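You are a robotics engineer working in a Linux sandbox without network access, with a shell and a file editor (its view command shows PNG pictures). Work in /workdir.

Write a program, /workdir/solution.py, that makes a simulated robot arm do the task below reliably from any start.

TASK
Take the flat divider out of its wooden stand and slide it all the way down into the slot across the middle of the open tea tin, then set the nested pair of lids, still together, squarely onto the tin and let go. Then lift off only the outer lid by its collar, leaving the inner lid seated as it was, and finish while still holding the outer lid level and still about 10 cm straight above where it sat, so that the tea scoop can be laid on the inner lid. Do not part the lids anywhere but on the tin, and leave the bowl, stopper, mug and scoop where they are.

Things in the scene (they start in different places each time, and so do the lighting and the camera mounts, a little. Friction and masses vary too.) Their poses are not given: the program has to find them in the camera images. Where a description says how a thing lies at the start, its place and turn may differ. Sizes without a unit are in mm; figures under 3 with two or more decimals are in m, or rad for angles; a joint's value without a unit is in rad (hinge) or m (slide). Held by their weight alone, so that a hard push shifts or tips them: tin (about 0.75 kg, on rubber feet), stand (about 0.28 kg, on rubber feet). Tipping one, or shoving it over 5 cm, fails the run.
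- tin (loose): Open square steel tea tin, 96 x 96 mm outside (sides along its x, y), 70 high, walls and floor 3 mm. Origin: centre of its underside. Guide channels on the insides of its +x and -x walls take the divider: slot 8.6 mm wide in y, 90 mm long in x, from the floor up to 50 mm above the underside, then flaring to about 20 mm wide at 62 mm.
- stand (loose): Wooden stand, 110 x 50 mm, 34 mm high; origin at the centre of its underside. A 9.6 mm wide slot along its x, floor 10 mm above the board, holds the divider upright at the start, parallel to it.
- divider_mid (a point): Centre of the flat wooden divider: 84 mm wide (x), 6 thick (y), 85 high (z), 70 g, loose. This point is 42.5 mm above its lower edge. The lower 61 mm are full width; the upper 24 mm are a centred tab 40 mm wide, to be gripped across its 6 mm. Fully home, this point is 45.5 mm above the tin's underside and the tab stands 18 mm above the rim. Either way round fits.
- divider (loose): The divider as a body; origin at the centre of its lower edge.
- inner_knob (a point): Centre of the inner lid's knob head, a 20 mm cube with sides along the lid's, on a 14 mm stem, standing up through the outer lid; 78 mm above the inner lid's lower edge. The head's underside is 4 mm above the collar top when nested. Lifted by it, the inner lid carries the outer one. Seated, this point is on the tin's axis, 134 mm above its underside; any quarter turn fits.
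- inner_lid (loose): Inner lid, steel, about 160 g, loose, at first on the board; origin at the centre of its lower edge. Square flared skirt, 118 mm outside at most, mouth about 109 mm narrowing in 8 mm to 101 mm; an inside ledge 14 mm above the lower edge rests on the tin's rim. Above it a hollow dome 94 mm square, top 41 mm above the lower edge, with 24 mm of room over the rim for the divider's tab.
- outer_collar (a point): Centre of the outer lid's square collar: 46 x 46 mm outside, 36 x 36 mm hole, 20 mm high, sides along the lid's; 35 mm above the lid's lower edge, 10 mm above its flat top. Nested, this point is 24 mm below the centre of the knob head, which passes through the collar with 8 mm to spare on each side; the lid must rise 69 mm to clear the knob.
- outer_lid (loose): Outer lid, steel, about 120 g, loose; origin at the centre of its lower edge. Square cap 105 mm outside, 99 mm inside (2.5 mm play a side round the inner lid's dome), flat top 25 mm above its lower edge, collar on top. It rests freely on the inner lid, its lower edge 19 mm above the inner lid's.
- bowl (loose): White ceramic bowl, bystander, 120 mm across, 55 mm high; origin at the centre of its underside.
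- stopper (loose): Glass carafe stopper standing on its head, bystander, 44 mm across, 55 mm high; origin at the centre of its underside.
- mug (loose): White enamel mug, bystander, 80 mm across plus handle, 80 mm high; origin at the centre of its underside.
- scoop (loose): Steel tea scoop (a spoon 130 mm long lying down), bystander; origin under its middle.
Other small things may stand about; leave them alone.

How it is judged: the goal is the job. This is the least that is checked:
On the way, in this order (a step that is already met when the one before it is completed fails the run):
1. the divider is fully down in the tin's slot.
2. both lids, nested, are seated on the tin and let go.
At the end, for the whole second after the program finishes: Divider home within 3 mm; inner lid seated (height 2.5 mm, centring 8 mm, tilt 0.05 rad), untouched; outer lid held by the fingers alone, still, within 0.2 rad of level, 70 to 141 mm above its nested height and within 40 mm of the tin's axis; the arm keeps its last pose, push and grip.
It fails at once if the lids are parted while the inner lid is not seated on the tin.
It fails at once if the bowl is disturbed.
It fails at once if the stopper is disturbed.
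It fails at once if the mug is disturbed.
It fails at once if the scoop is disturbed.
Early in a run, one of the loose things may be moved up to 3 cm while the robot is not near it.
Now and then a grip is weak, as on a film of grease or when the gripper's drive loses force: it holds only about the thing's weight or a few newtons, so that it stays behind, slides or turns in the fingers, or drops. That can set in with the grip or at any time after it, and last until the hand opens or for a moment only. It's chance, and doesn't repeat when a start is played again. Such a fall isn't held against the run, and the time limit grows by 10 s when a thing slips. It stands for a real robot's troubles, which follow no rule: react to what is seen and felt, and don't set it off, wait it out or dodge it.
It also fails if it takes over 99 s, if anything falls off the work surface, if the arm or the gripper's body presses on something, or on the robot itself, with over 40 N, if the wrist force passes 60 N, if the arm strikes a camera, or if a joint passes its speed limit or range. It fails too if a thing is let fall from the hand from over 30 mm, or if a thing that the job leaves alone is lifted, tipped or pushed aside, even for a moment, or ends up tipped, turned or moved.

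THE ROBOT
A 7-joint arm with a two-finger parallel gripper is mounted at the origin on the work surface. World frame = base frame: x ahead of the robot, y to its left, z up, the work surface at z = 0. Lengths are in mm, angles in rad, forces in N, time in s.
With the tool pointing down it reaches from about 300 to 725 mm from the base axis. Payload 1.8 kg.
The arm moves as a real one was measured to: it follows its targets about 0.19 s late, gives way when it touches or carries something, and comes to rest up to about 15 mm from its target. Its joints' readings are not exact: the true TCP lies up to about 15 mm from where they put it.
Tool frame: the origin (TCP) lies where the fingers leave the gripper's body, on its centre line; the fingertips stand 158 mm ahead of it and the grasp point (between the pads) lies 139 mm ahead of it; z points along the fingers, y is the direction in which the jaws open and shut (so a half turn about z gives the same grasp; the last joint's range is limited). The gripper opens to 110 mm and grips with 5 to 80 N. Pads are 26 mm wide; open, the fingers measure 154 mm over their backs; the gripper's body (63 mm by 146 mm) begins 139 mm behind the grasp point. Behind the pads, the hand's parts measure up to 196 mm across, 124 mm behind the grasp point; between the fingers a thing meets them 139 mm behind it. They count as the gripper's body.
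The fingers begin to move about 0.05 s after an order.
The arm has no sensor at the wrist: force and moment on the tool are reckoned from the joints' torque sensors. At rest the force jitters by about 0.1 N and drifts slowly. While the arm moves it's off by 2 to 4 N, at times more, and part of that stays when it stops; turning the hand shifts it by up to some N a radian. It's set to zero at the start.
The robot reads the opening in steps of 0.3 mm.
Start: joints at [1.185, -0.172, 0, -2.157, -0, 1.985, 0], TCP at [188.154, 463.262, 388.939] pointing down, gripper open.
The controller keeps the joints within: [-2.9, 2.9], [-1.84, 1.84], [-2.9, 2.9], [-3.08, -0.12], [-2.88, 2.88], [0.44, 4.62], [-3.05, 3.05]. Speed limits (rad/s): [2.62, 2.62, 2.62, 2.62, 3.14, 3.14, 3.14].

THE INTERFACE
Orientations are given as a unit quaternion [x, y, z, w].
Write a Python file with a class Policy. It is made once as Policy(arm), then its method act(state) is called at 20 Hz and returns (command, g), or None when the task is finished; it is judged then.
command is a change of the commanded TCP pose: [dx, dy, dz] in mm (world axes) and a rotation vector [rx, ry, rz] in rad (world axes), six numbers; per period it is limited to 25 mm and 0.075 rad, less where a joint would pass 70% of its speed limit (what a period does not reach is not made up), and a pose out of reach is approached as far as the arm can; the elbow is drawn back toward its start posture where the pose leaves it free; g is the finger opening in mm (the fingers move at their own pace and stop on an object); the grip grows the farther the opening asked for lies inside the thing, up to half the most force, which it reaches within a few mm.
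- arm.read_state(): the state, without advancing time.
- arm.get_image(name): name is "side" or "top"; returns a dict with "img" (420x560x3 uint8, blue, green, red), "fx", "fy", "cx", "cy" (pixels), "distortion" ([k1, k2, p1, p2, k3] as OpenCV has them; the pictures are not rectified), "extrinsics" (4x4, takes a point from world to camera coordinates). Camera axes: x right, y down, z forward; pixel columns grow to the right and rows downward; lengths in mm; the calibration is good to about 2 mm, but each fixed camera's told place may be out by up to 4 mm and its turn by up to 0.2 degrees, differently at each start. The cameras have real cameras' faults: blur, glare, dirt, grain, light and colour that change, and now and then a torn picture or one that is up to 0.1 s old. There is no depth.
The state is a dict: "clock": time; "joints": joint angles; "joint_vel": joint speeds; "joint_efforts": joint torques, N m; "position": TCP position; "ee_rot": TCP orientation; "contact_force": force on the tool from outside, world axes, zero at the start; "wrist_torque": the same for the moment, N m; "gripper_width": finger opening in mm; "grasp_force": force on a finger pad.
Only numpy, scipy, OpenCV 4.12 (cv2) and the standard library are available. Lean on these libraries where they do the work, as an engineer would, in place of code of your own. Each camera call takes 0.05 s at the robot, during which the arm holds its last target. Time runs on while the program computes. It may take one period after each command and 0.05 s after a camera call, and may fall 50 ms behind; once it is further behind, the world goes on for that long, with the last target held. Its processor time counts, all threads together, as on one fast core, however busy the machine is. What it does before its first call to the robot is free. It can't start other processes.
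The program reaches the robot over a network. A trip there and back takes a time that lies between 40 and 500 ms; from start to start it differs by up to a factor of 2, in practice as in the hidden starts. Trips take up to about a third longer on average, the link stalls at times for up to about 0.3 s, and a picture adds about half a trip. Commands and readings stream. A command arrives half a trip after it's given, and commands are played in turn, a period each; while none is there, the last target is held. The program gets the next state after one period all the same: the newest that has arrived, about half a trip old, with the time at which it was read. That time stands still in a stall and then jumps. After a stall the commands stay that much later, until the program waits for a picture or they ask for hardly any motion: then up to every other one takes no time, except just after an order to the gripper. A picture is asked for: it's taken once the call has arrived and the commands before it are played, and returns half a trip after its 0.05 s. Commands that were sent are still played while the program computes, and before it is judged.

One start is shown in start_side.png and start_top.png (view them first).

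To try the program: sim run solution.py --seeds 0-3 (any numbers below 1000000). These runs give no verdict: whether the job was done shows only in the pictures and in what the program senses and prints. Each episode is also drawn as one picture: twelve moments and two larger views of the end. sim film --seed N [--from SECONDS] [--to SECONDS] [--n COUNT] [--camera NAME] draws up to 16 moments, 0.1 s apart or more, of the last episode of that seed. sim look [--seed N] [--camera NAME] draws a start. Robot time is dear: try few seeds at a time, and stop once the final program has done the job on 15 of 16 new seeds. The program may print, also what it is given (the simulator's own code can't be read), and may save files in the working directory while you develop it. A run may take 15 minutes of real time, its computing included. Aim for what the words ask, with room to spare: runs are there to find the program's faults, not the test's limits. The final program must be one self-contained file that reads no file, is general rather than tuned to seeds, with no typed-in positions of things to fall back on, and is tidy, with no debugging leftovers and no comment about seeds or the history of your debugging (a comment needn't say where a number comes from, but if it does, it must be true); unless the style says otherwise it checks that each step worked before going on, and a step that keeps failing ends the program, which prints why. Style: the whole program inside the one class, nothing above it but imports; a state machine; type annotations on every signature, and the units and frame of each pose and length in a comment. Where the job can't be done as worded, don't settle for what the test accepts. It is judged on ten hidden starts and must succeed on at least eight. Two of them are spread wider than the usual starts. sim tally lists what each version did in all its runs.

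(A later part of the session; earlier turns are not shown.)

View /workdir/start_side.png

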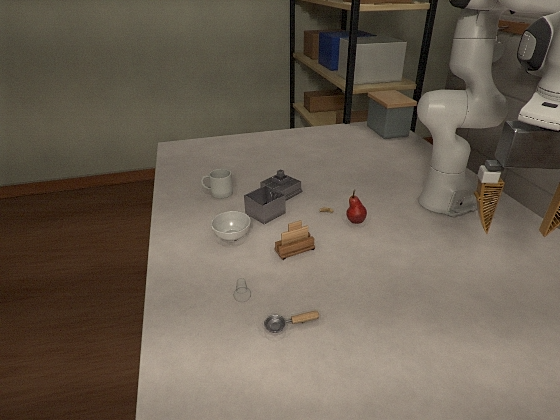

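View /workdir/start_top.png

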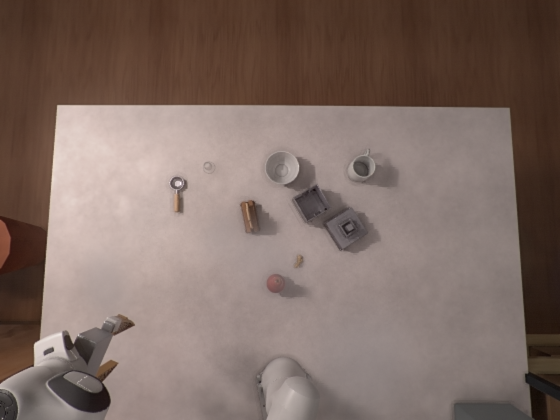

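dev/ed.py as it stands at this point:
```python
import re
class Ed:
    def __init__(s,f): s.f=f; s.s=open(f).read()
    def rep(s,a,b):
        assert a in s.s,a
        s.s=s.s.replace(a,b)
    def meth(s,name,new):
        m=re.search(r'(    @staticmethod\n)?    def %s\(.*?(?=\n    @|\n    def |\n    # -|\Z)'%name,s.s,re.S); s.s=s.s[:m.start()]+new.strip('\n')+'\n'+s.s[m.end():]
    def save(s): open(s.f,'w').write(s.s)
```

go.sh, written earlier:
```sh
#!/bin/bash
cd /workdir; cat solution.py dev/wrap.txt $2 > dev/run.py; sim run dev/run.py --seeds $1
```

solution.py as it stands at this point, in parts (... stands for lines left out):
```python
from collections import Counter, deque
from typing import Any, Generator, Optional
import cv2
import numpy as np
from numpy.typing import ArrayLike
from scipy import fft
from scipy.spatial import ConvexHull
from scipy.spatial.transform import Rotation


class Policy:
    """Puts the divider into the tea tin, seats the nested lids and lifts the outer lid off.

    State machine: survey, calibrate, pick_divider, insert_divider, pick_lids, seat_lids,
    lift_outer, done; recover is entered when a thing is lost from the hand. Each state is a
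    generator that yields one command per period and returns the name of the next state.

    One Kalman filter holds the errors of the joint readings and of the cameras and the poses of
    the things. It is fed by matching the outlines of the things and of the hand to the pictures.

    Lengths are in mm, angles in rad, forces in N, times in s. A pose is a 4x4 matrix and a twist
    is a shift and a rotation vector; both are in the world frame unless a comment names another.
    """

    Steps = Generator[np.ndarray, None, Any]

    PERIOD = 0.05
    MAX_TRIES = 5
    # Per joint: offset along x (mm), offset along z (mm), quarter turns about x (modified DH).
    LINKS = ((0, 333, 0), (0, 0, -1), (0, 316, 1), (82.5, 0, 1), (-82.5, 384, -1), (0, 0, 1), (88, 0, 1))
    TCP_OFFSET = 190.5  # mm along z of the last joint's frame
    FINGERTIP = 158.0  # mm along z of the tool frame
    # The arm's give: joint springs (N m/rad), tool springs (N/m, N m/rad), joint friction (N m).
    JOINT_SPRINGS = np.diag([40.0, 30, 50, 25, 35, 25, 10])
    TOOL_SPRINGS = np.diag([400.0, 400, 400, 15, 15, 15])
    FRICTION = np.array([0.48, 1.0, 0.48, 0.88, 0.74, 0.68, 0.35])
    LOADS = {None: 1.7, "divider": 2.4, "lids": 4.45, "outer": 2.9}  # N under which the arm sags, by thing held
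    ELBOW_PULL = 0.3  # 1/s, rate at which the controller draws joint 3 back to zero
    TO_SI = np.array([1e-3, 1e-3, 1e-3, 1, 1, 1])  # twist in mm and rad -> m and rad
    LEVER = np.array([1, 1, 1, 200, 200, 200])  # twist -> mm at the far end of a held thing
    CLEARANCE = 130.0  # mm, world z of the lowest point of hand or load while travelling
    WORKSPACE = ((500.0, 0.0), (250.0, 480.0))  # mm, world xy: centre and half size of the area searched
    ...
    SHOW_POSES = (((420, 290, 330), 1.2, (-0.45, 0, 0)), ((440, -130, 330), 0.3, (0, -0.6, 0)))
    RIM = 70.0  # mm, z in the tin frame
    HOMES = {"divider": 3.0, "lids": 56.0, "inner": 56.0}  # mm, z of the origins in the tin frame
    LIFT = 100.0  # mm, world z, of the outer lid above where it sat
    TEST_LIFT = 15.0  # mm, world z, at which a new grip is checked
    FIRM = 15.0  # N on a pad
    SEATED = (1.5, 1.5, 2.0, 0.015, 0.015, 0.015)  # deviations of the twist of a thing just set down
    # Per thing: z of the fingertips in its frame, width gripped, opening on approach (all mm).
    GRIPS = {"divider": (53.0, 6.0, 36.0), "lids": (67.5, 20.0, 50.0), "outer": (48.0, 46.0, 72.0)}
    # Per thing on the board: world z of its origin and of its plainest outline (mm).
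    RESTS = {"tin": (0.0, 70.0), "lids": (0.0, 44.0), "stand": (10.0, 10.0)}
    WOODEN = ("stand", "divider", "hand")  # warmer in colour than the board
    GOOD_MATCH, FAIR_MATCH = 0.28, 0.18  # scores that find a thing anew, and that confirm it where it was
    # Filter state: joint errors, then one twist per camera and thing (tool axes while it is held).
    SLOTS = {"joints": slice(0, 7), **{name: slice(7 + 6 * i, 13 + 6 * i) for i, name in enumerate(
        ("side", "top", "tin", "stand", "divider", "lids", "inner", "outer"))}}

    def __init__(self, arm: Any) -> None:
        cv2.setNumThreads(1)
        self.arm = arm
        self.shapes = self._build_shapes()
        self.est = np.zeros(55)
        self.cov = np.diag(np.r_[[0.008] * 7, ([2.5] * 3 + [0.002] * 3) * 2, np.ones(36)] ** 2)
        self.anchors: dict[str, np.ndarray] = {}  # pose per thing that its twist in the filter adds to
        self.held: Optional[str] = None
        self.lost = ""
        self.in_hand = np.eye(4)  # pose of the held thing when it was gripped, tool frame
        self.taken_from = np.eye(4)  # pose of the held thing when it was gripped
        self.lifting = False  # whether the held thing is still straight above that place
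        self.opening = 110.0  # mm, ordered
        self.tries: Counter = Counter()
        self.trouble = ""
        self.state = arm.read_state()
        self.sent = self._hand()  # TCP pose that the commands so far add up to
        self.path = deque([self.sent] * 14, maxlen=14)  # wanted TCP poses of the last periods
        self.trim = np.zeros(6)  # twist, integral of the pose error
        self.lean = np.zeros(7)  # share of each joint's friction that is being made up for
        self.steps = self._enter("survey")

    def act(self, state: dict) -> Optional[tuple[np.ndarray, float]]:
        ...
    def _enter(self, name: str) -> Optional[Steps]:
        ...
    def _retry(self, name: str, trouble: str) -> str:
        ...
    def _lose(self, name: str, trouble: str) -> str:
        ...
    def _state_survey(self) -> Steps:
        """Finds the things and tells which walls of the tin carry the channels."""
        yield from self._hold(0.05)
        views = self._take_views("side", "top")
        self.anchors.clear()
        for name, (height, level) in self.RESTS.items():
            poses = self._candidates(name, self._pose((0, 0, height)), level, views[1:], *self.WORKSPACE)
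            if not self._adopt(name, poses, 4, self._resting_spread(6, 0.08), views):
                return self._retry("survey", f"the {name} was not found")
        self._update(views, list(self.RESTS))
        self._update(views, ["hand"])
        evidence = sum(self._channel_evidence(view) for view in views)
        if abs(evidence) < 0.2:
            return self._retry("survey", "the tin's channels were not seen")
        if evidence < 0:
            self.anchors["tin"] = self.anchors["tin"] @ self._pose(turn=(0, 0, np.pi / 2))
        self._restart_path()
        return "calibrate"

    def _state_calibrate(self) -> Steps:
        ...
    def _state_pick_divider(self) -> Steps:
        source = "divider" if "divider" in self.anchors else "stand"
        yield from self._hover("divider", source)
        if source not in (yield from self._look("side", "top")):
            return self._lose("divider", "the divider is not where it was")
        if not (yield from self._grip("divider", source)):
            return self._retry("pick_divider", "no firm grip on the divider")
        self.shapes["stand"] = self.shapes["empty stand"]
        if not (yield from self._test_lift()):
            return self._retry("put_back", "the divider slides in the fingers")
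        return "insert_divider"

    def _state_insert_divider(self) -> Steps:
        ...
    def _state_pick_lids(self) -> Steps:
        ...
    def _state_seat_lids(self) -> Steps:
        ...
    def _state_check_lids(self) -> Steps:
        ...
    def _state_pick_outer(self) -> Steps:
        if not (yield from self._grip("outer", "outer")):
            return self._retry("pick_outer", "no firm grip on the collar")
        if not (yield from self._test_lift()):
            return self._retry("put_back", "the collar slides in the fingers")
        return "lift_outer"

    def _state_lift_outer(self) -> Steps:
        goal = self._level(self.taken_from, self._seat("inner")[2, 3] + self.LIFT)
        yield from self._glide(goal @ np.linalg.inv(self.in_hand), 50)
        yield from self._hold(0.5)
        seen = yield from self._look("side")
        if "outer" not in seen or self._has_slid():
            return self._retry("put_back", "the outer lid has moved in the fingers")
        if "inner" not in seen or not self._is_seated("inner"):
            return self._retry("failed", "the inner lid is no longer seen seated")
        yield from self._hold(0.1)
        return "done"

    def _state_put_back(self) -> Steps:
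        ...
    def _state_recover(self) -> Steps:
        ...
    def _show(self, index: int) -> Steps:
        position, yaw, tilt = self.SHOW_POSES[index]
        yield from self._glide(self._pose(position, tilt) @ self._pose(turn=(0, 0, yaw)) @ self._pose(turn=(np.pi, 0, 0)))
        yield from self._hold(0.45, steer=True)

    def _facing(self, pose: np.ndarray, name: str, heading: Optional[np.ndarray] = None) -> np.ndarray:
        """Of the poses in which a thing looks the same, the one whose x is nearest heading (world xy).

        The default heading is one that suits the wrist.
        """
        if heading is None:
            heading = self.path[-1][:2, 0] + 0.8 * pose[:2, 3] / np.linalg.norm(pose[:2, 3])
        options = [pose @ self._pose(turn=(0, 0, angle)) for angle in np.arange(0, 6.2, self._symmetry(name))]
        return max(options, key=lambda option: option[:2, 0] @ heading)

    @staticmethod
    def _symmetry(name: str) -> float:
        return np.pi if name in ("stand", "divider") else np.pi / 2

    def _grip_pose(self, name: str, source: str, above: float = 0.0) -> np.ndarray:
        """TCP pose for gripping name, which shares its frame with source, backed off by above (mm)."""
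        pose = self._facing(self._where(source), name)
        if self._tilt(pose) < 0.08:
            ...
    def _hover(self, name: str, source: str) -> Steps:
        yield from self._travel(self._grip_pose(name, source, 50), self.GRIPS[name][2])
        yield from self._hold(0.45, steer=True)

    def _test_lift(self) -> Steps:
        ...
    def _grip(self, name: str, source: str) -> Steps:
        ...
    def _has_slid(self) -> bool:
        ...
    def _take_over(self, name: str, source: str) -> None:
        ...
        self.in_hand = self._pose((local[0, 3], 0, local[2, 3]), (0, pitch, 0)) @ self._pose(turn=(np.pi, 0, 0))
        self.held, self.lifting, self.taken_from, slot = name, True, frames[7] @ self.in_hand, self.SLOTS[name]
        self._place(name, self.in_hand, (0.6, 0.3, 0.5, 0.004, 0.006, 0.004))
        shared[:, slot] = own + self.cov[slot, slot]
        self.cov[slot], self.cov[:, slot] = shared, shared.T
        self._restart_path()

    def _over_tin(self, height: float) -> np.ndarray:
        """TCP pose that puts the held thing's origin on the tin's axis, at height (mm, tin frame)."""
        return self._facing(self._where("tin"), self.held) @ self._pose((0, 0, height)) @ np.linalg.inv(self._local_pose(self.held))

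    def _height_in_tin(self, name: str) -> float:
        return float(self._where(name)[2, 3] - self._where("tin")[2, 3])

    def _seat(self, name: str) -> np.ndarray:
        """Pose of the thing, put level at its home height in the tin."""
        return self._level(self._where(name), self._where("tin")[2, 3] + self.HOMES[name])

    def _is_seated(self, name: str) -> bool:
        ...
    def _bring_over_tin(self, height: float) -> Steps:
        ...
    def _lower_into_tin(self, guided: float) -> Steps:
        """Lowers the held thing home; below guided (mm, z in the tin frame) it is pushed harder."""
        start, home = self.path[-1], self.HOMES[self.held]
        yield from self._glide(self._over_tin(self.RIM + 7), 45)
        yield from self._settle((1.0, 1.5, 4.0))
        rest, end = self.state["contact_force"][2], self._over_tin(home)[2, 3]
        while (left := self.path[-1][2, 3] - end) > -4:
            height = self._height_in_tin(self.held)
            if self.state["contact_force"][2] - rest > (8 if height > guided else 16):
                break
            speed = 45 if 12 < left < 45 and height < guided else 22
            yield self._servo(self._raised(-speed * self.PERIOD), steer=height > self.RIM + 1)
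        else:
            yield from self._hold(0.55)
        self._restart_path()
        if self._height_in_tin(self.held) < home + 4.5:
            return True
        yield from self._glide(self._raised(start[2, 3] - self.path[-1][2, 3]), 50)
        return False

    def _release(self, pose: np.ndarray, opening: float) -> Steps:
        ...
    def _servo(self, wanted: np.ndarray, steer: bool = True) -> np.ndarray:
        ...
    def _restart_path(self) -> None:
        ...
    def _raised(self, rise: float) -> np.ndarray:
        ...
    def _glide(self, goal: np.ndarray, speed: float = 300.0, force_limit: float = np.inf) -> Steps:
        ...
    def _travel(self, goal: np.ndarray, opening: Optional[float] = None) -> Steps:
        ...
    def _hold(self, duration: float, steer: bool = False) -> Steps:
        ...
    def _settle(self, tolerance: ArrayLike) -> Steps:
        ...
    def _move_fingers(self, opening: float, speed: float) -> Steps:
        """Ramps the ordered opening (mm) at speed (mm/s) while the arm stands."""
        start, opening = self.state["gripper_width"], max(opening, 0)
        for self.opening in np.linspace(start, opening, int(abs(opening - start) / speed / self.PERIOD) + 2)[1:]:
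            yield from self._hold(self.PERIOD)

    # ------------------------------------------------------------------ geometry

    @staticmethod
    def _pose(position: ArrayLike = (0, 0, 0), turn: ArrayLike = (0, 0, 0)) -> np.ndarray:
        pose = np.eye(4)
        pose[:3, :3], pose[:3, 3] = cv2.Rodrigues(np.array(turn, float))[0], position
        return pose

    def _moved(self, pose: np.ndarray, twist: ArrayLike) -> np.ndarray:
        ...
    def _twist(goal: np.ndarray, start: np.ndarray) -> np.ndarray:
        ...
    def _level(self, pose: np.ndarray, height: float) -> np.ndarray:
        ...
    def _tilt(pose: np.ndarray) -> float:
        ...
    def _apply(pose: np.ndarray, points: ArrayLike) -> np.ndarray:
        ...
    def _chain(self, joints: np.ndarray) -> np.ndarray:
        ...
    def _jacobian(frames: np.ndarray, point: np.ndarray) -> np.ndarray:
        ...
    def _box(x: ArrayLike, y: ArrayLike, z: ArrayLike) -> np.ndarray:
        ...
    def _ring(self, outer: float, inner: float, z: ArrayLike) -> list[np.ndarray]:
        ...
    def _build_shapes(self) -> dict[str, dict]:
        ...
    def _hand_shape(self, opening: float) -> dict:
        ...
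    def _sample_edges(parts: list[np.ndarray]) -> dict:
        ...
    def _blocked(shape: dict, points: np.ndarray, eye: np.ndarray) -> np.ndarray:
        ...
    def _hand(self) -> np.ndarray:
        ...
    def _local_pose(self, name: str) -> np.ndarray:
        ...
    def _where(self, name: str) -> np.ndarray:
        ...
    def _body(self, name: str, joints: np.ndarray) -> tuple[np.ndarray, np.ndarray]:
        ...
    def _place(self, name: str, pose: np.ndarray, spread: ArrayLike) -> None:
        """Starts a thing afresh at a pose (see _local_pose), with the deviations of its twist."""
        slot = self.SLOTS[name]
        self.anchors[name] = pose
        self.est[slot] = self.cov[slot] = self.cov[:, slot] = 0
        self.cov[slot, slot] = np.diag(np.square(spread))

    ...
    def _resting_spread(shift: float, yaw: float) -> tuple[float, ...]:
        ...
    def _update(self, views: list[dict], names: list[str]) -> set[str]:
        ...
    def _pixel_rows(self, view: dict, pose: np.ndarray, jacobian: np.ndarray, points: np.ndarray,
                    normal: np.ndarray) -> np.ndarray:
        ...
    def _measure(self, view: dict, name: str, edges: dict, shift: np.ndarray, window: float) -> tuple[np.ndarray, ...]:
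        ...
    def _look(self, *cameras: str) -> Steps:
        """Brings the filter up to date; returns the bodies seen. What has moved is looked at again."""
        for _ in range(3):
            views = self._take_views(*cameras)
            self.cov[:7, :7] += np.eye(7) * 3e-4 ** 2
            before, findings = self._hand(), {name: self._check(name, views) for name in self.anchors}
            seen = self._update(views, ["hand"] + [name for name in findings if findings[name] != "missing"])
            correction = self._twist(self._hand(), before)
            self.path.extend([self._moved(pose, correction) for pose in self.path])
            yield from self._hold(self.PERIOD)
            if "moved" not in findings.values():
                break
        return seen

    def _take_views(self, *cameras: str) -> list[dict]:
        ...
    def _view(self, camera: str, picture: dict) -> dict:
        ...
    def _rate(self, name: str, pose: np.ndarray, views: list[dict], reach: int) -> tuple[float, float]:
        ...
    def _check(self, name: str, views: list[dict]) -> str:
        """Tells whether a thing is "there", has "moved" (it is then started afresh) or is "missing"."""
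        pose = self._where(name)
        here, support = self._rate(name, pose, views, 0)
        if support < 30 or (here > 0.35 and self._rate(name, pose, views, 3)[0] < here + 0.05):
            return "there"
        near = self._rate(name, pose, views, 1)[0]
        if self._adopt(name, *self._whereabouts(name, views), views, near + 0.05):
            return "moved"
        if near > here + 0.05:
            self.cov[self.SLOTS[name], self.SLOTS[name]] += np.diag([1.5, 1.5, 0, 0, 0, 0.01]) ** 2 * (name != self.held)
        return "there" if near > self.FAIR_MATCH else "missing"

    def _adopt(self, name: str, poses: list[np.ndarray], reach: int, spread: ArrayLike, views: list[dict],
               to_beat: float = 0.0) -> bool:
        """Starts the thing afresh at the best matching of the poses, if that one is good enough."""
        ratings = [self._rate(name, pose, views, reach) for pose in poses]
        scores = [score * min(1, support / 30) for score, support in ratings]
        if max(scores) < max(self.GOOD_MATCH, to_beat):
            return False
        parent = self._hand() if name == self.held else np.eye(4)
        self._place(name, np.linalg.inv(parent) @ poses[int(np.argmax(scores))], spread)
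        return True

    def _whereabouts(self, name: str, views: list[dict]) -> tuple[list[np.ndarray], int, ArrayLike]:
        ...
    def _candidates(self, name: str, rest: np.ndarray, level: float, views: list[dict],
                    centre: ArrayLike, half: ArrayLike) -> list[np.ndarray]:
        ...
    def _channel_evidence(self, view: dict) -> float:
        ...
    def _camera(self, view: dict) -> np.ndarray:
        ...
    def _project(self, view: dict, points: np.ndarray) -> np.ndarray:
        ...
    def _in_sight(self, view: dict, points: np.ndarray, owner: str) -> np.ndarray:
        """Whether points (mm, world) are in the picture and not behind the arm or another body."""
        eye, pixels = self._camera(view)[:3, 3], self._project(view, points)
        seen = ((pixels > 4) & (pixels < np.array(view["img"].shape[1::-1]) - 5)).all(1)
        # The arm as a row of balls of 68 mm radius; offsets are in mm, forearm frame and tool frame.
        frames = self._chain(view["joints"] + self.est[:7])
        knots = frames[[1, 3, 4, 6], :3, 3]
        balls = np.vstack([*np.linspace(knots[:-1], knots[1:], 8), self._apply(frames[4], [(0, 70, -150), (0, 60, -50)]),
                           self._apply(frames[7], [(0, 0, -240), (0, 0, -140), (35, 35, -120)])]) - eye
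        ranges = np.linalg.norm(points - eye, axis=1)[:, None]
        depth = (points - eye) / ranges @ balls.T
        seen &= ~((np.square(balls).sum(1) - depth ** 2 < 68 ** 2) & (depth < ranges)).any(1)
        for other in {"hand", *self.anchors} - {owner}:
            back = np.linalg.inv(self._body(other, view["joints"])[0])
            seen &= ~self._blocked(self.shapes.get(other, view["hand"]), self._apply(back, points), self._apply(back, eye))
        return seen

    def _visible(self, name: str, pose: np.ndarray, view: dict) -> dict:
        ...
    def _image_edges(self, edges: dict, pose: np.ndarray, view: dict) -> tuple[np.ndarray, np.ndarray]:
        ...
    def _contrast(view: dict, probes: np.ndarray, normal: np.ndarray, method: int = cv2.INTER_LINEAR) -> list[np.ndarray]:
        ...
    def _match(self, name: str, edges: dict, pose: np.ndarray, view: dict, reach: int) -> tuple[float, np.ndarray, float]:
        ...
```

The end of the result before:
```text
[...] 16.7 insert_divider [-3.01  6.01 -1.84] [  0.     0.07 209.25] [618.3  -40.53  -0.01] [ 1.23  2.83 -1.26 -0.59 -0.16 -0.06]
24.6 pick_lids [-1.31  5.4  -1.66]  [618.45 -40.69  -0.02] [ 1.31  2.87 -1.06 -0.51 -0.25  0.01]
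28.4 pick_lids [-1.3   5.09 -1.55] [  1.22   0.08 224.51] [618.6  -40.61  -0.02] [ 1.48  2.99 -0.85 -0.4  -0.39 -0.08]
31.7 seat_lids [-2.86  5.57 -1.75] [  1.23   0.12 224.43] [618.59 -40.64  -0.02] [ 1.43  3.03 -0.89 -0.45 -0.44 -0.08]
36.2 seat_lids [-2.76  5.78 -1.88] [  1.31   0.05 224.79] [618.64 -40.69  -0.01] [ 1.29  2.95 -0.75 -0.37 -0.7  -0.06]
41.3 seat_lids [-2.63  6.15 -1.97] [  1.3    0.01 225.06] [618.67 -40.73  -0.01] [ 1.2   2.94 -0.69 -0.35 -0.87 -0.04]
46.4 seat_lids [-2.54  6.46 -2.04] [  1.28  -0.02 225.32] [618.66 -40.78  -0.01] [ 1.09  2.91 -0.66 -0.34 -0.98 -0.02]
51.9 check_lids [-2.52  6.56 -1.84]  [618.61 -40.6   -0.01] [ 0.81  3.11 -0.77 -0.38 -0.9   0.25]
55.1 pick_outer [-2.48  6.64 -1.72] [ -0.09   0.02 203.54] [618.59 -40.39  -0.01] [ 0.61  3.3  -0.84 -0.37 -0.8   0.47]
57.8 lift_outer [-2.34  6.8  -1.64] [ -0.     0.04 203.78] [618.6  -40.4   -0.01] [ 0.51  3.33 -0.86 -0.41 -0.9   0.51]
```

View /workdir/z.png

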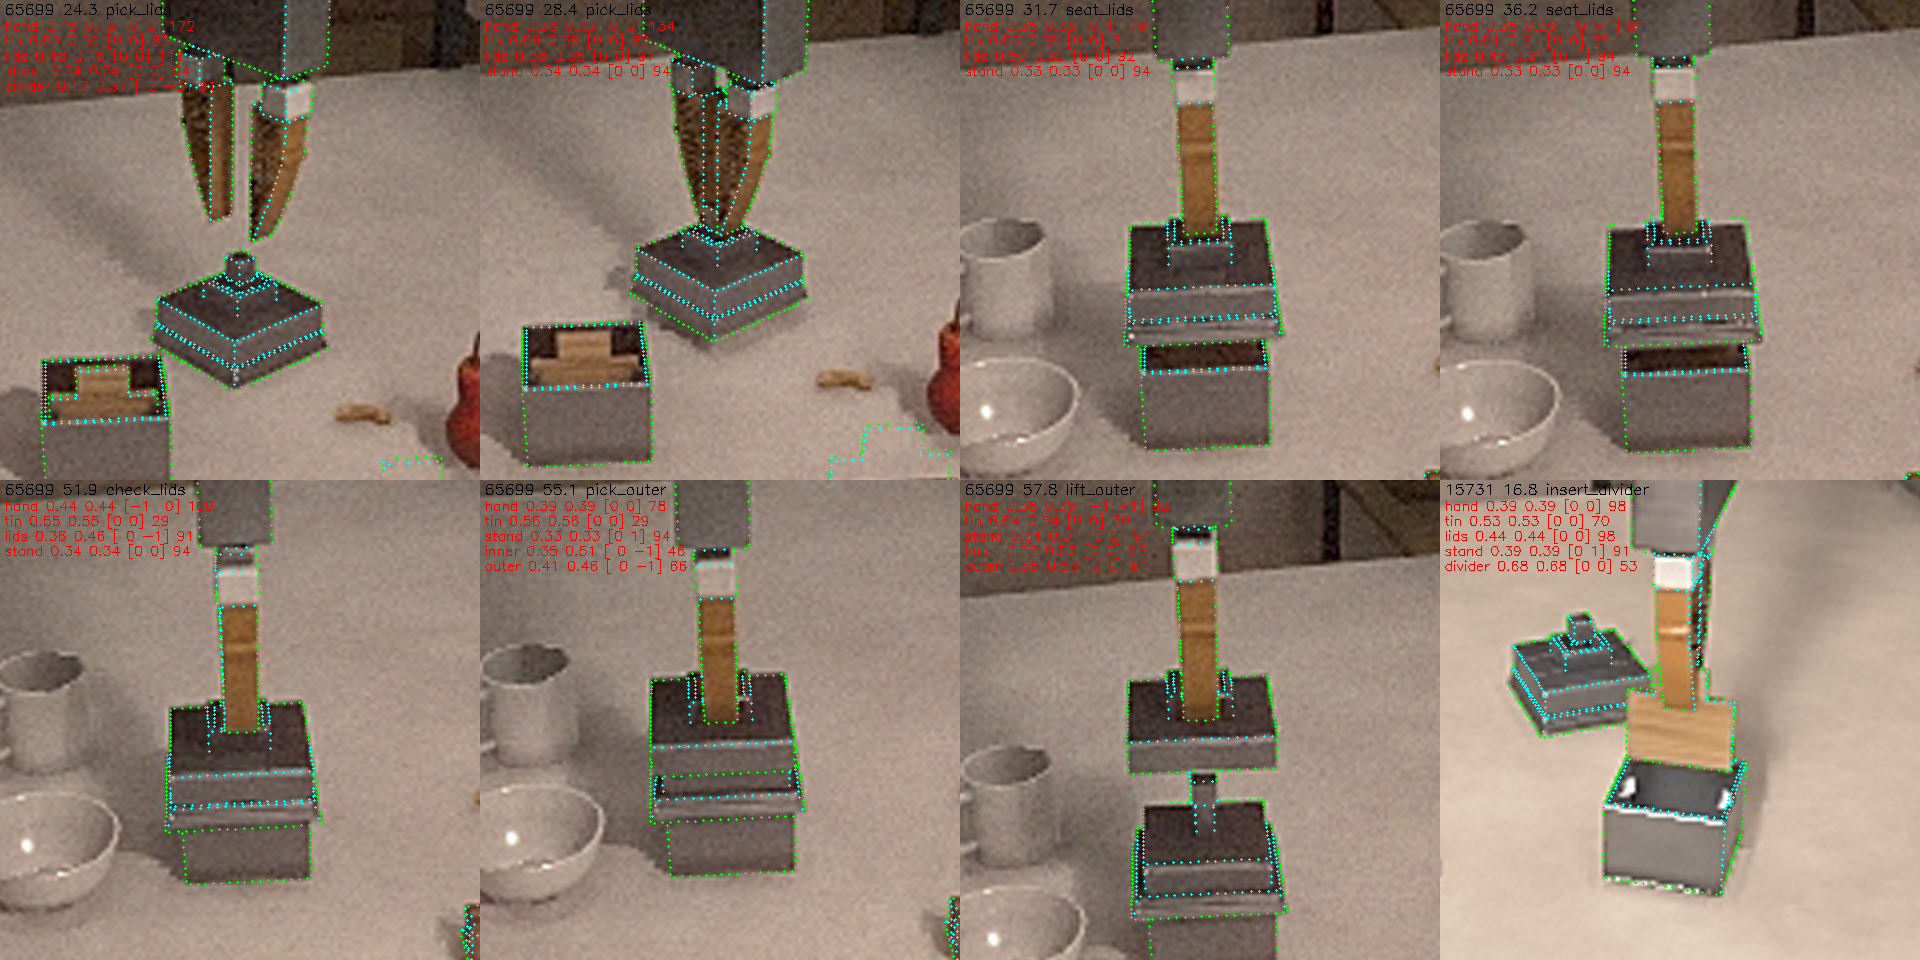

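```bash
cd /workdir/dev; python3 - <<'E'
from ed import *
e=Ed('../solution.py')
e.rep("MAX_TRIES = 5","MAX_TRIES = 6")
e.rep('"outer": (48.0,','"outer": (49.0,')
e.rep('{"tin": (0.0, 70.0)','{"tin": (1.0, 71.0)')
e.rep("    FIRM =",'''    AIMS = ((0, 0), (3.5, 0), (-3.5, 0), (0, 5), (0, -5))  # mm, tin frame xy, tried in turn after hitting the rim
    FIRM =''')
e.rep("        self.opening = 110.0","        self.rim_hits = 0\n        self.opening = 110.0")
e.rep('''        yield from self._hold(0.05)
        views =''','''        if self.tries["survey"] > 1:
            yield from self._show(self.tries["survey"] % 2)
        views =''')
e.rep("abs(evidence) < 0.2","abs(evidence) < 0.4")
e.meth('_over_tin','''
    def _over_tin(self, height: float) -> np.ndarray:
        """TCP pose that puts the held thing's origin on the tin's axis, at height (mm, tin frame)."""
        aim = self._pose((*self.AIMS[self.rim_hits % len(self.AIMS)], height))
        return self._facing(self._where("tin"), self.held) @ aim @ np.linalg.inv(self._local_pose(self.held))
''')
e.rep('''        yield from self._hold(0.45, steer=True)
        return {self.held''','''        yield from self._hold(0.45, steer=True)
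        self._loosen(self.held, self.CREEP)
        return {self.held''')
e.rep('''        yield from self._hold(0.5)
        seen =''','''        yield from self._hold(0.5)
        self._loosen("outer", self.CREEP)
        seen =''')
e.rep("    # Per thing: z of","    CREEP = (0.7, 0, 2.0, 0, 0.01, 0)  # deviations of the twist of a thing carried in the fingers, tool axes\n    # Per thing: z of")
e.rep('''        if self._height_in_tin(self.held) < home + 4.5:
            return True
''','''        if self._height_in_tin(self.held) < home + 8:
            self.rim_hits = 0
            return True
        self.rim_hits += self._height_in_tin(self.held) > guided - 2
''')
e.rep('''    @staticmethod
    def _resting_spread''','''    def _loosen(self, name: str, spread: ArrayLike) -> None:
        """Adds to the deviations of a slot of the filter."""
        self.cov[self.SLOTS[name], self.SLOTS[name]] += np.diag(np.square(spread))

    @staticmethod
    def _resting_spread''')
e.rep("self.cov[:7, :7] += np.eye(7) * 3e-4 ** 2",'self._loosen("joints", [3e-4] * 7)')
e.rep('''        self.cov[slot, slot] = np.diag(np.square(spread))\n''','''        self._loosen(name, spread)\n''')
e.rep('''        if near > here + 0.05:
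            self.cov[self.SLOTS[name], self.SLOTS[name]] += np.diag([1.5, 1.5, 0, 0, 0, 0.01]) ** 2 * (name != self.held)
''','''        if near > here + 0.05:
            self._loosen(name, self.CREEP if name == self.held else self._resting_spread(1.5, 0.01))
''')
e.rep('''            seen = self._update(views, ["hand"] + [name for name in findings if findings[name] != "missing"])
''','''            present = [name for name in findings if findings[name] != "missing"]
            matched = self._update(views, ["hand"] + present)
''')
e.rep('''                break
        return seen
''','''                break
        return matched.union(present)
''')
e.rep("returns the bodies seen.","returns the bodies accounted for.")
e.rep("support < 30","support < 20");e.rep("support / 30","support / 20")
e.rep("return max(options, key=lambda option: option[:2, 0] @ heading)","return options[int(np.argmax([option[:2, 0] @ heading for option in options]))]")
e.rep('''        for self.opening in np.linspace(start, opening, int(abs(opening - start) / speed / self.PERIOD) + 2)[1:]:
''','''        for step in np.linspace(start, opening, int(abs(opening - start) / speed / self.PERIOD) + 2)[1:]:
            self.opening = float(step)
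''')
e.save()
E
cat > inj2.txt <<'E'

B2=Policy
class Policy(B2):
    # (state, entry no, seconds in, kind, ticks)
    PLANS={'50343':[('insert_divider',1,0.5,'weak',8),('seat_lids',1,0.9,'drop',5),('lift_outer',1,1.0,'drop',5),('lift_outer',2,2.0,'weak',8)],
           '88513':[('insert_divider',1,0,'bias',0),('seat_lids',1,-92,'drop',5),('lift_outer',1,1.9,'drop',5)],
           '46983':[('insert_divider',1,-84,'drop',5),('seat_lids',1,0.7,'weak',8),('lift_outer',1,0.2,'drop',5)],
           '65965':[('insert_divider',1,1.6,'slide',2),('seat_lids',1,1.6,'slide',1),('lift_outer',1,1.6,'weak',8)]}
    def _enter(s,n):
        s.t0=s.state['clock']; return super()._enter(n)
    bias=0
    def _over_tin(s,h):
        T=super()._over_tin(h)
        return T@s._pose((s.bias*(s.held=='divider'),0,0))
    def act(s,st):
        s.cnt=getattr(s,'cnt',{}); kind=None
        if s.pics:
          for p in s.PLANS['%05d'%(int(abs(s.pics[0]['extrinsics'][0][3])*1e4)%100000)]:
            if s.cur==p[0] and s.tries[p[0]]==p[1] and s.held and (st['clock']-s.t0>p[2] if p[2]>=0 else st['clock']-s.t0>3 and s._where(s.held)[2,3]<-p[2]):
                if p[3]=='bias': s.bias=5
                s.cnt[p]=s.cnt.get(p,0)+1
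                if s.cnt[p]<=p[4]: kind=p[3]
                if s.cnt[p]==1: print('   INJECT',p,'%.1f'%st['clock'])
        if kind=='weak': st=dict(st,grasp_force=5.)
        out=super().act(st)
        if out and s.held and kind=='drop': return out[0],s.GRIPS[s.held][1]+3
        if out and s.held and kind=='slide': return out[0],s.GRIPS[s.held][1]+.3
        return out
E
time ./go.sh 7-10 dev/inj2.txt | grep -v -e settle
```

```text
seed 7: ran (85.86 s, 1.7 s of it while the program computed)
  peaks (forces smoothed over 0.04 s; joint_speed as a share of its limit): {'wrist_N': 4.2, 'joint_speed': 0.55}
  printed:
    0.0 >> survey
    0.6 >> calibrate
       check tin moved [  0.15 184.38] [-14.    -6.     0.01  -0.     0.    -0.02]
    7.3 >> pick_divider
       inhand divider [-0.11  0.02  0.38  0.04 -0.11 -0.1 ] 
    14.2 >> insert_divider
       INJECT ('insert_divider', 1, 0.5, 'weak', 8) 14.8
    14.8 s: the grip on the divider has weakened
    14.8 >> put_back
       inhand divider [-0.23  0.02  0.52  0.05 -0.08 -0.19] 
       release [ -91.65 -228.54    9.55   -0.37    0.03  -59.79] [ 0.02 -1.71 -0.32]
    18.7 >> pick_divider
       inhand divider [-0.75 -0.03  0.49 -0.02  0.01 -0.14] 
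    25.1 >> insert_divider
       inhand divider [-0.73 -0.   -0.07 -0.04 -0.21 -0.14] 
       release [ 0.2   0.67  4.15  0.15 -0.18 -0.12] [-2.02 -2.17  4.02]
    33.7 >> pick_lids
       inhand lids [ 0.62  0.08 -0.2  -0.01 -0.15  0.02] 
    40.6 >> seat_lids
       INJECT ('seat_lids', 1, 0.9, 'drop', 5) 41.6
    42.3 s: the lids slipped out of the fingers
    42.3 >> recover
    45.0 >> pick_lids
       inhand lids [ 0.81  0.01 -1.   -0.13 -0.57 -0.04] 
    51.6 >> seat_lids
       inhand lids [ 0.82  0.05 -2.46  0.07 -0.4  -0.12] 
       release [ 1.58  0.03 58.6   0.04 -0.53  0.  ] [-1.57 -2.08  2.19]
    58.5 >> check_lids
    59.6 >> pick_outer
       inhand outer [ 0.62  0.02 -1.36  0.11 -0.27 -0.05] 
    63.7 >> lift_outer
       INJECT ('lift_outer', 1, 1.0, 'drop', 5) 64.8
    65.1 s: the grip on the outer has weakened
    65.1 >> put_back
    65.5 s: the outer slipped out of the fingers
    65.5 >> recover
    66.8 >> pick_outer
       inhand outer [-0.11  0.02 -1.8   0.07 -0.03 -0.05] 
    71.3 >> lift_outer
       INJECT ('lift_outer', 2, 2.0, 'weak', 8) 73.3
    73.3 s: the grip on the outer has weakened
    73.3 >> put_back
       inhand outer [-0.32  0.05 -3.38  0.35 -0.3  -0.08] 
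       release [ 2.58 -5.   58.66  0.33  0.72 -0.2 ] [-0.32 -3.41  1.36]
    77.8 >> pick_outer
       inhand outer [-0.05 -0.01  0.17  0.02 -0.07 -0.02] 
    81.6 >> lift_outer
       inhand outer [ 0.14 -0.    0.61  0.05 -0.3  -0.01] 
    84.4 >> done
    Done: divider home, inner lid seated, outer lid held above it.
    tag 50343
seed 8: ran (96.26 s, 1.65 s of it while the program computed)
  peaks (forces smoothed over 0.04 s; joint_speed as a share of its limit): {'wrist_N': 12.59, 'joint_speed': 0.48}
  printed:
    0.0 >> survey
    0.6 >> calibrate
       check tin moved [  0.22 171.92] [14.    2.    0.02 -0.   -0.    0.  ]
    7.3 >> pick_divider
       inhand divider [-0.56  0.07 -2.41  0.07 -0.27  0.01] 
    15.6 >> insert_divider
       INJECT ('insert_divider', 1, 0, 'bias', 0) 15.7
       inhand divider [-0.41  0.09 -2.56  0.1  -0.52 -0.02] 
    22.4 s: the divider did not go down the slot
    22.4 >> insert_divider
       inhand divider [-0.3   0.1  -2.48  0.11 -0.96 -0.03] 
    26.4 s: the divider did not go down the slot
    26.4 >> insert_divider
       inhand divider [-0.01  0.11 -2.53  0.13 -1.22 -0.02] 
       release [ 2.06 -0.19  3.68 -0.06 -0.27  0.04] [-2.18  3.83  3.42]
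    32.5 >> pick_lids
    39.3 s: no firm grip on the knob
    39.3 >> pick_lids
       inhand lids [-0.19  0.09 -0.48  0.3  -0.14 -0.04] 
    45.2 >> seat_lids
       inhand lids [-0.45  0.12 -1.31  0.54  0.5  -0.08] 
       INJECT ('seat_lids', 1, -92, 'drop', 5) 49.3
    50.0 s: the lids slipped out of the fingers
    50.0 >> recover
    52.9 >> pick_lids
    59.6 s: no firm grip on the knob
    59.6 >> pick_lids
       inhand lids [-0.   -0.01  0.04  0.22 -0.38  0.01] 
    65.6 >> seat_lids
       inhand lids [-0.98 -0.03  0.45  0.4   0.69 -0.03] 
       release [ 0.9  -0.39 56.61 -0.03 -0.45 -0.04] [-2.41  3.72  0.42]
    71.6 >> check_lids
    72.6 >> pick_outer
    75.7 s: the grip on the outer has weakened
    75.7 >> put_back
       inhand outer [-1.28 -0.    0.42  0.21  1.22 -0.04] 
       release [-1.18 -2.3  57.49  0.49 -1.52 -0.46] [-2.46  4.6   3.26]
    78.3 >> pick_outer
       inhand outer [ 0.01  0.02  0.3   0.17 -0.51 -0.05] 
    82.3 >> lift_outer
       INJECT ('lift_outer', 1, 1.9, 'drop', 5) 84.3
    84.6 s: the grip on the outer has weakened
    84.6 >> put_back
    85.0 s: the outer slipped out of the fingers
    85.0 >> recover
    86.3 >> pick_outer
       inhand outer [-0.36  0.    0.52  0.17 -0.58 -0.1 ] 
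    92.0 >> lift_outer
       inhand outer [-0.48  0.02  1.19  0.24 -1.33 -0.13] 
    94.7 >> done
    Done: divider home, inner lid seated, outer lid held above it.
    tag 88513
seed 9: ran (94.47 s, 1.93 s of it while the program computed)
  peaks (forces smoothed over 0.04 s; joint_speed as a share of its limit): {'wrist_N': 4.93, 'joint_speed': 0.61}
  printed:
    0.0 >> survey
    0.6 >> calibrate
       check tin moved [  0.17 185.61] [18.   10.    0.01 -0.    0.    0.01]
    7.2 >> pick_divider
    12.9 s: the grip on the divider has weakened
    12.9 >> put_back
       inhand divider [ 0.11  0.03  0.02  0.03 -0.02 -0.03] 
       release [  56.34 -477.73   10.22    0.14   -0.19   39.63] [-1.99 -2.8  -2.04]
    15.2 >> pick_divider
       inhand divider [ 1.    0.06 -0.8   0.07 -0.29 -0.02] 
    21.2 >> insert_divider
       inhand divider [ 0.6   0.11 -2.7  -0.01 -0.08 -0.17] 
       INJECT ('insert_divider', 1, -84, 'drop', 5) 25.9
    26.6 s: the divider slipped out of the fingers
    26.6 >> recover
    29.4 >> pick_divider
       inhand divider [ 0.24  0.02 -0.08  0.02 -0.23 -0.06] 
    36.8 >> insert_divider
       inhand divider [-0.29  0.05 -0.39 -0.   -1.68 -0.18] 
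       release [ 0.1   1.14  4.5   0.34 -0.25  0.04] [-2.39 -2.37  2.35]
    43.8 >> pick_lids
    50.6 s: no firm grip on the knob
    50.6 >> pick_lids
    55.3 s: no firm grip on the knob
    55.3 >> pick_lids
       inhand lids [-0.21  0.09 -3.59  0.36  0.02 -0.03] 
    61.3 >> seat_lids
       INJECT ('seat_lids', 1, 0.7, 'weak', 8) 62.0
    62.0 s: the grip on the lids has weakened
    62.0 >> put_back
       inhand lids [-0.27  0.1  -3.61  0.45 -0.03 -0.07] 
       release [  23.94 -177.83    2.64   -0.      0.02  -71.16] [-4.35 -3.44 -3.46]
    66.0 >> pick_lids
       inhand lids [-0.03  0.04 -0.53  0.35  0.   -0.01] 
    72.3 >> seat_lids
       inhand lids [ 0.02  0.03  1.41  0.28  0.31 -0.  ] 
       release [ 1.92 -0.65 56.77  0.09 -0.41 -0.06] [-2.16 -1.45 -0.93]
    79.4 >> check_lids
    80.5 >> pick_outer
       inhand outer [ 0.31  0.02 -0.78  0.09 -0.97 -0.02] 
    84.0 >> lift_outer
       INJECT ('lift_outer', 1, 0.2, 'drop', 5) 84.2
    84.5 s: the grip on the outer has weakened
    84.5 >> put_back
    84.9 s: the outer slipped out of the fingers
    84.9 >> recover
    86.2 >> pick_outer
       inhand outer [ 0.44  0.02 -0.46  0.03 -0.47 -0.  ] 
    90.3 >> lift_outer
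       inhand outer [ 0.67  0.01 -0.23  0.07 -0.18 -0.04] 
    93.0 >> done
    Done: divider home, inner lid seated, outer lid held above it.
    tag 46983
seed 10: ran (65.69 s, 1.02 s of it while the program computed)
  peaks (forces smoothed over 0.04 s; joint_speed as a share of its limit): {'wrist_N': 8.22, 'joint_speed': 0.48}
  printed:
    0.0 >> survey
    0.7 >> calibrate
       check tin moved [  0.03 177.26] [  6.   -22.     0.02  -0.    -0.    -0.02]
    7.4 >> pick_divider
       inhand divider [-0.27  0.02  0.29  0.04 -0.18 -0.06] 
    14.2 >> insert_divider
       INJECT ('insert_divider', 1, 1.6, 'slide', 2) 15.9
       check divider moved [ 0.32 51.36] [  0.   0. -20.   0.   0.  -0.]
       inhand divider [ -1.     0.03 -13.4   -0.05   1.07   0.01] 
       inhand divider [ -0.99   0.04 -13.47  -0.11   1.17   0.  ] 
       release [ 1.62  0.66  3.19  0.14 -0.54 -0.04] [0.56 0.33 3.94]
    23.2 >> pick_lids
       inhand lids [-0.01 -0.01  0.14 -0.01 -0.27 -0.  ] 
    32.4 >> seat_lids
       INJECT ('seat_lids', 1, 1.6, 'slide', 1) 34.0
       inhand lids [-0.33  0.04 -1.66  0.31  0.52  0.11] 
       release [ 1.46 -0.   57.37  0.05 -0.45 -0.06] [-0.54  1.2   1.82]
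    40.4 >> check_lids
    41.5 >> pick_outer
       inhand outer [-0.16 -0.01 -0.15 -0.04 -0.19 -0.12] 
    45.7 >> lift_outer
       INJECT ('lift_outer', 1, 1.6, 'weak', 8) 47.4
    47.4 s: the grip on the outer has weakened
    47.4 >> put_back
       inhand outer [-0.4  -0.04 -0.07 -0.3  -0.29 -0.22] 
       release [ 0.75  0.57 56.56  0.18  0.12 -0.52] [ 2.24  1.62 -0.64]
    51.9 >> pick_outer
    54.5 s: the grip on the outer has weakened
    54.5 >> put_back
       check outer moved [ 0.19 68.13] [ 0. -0.  0.  0.  0.  0.]
       inhand outer [-0.56 -0.04  6.36 -0.23 -0.47 -0.17] 
       inhand outer [-0.58 -0.07  6.42 -0.4  -0.4  -0.3 ] 
       release [ 1.98  1.76 56.98 -0.4  -0.34  0.68] [ 0.9  -0.35  3.01]
    57.6 >> pick_outer
       inhand outer [ 0.62  0.01 -0.18  0.08  0.03  0.02] 
    61.4 >> lift_outer
       inhand outer [ 0.99  0.01  0.57  0.13 -0.    0.13] 
    64.2 >> done
    Done: divider home, inner lid seated, outer lid held above it.
    tag 65965
seed 7 drawn, picture: /workdir/pics/film_39_7.png
seed 8 drawn, picture: /workdir/pics/film_39_8.png
seed 9 drawn, picture: /workdir/pics/film_39_9.png
seed 10 drawn, picture: /workdir/pics/film_39_10.png
4 run

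real	5m15.009s
user	0m0.080s
sys	0m0.038s
```

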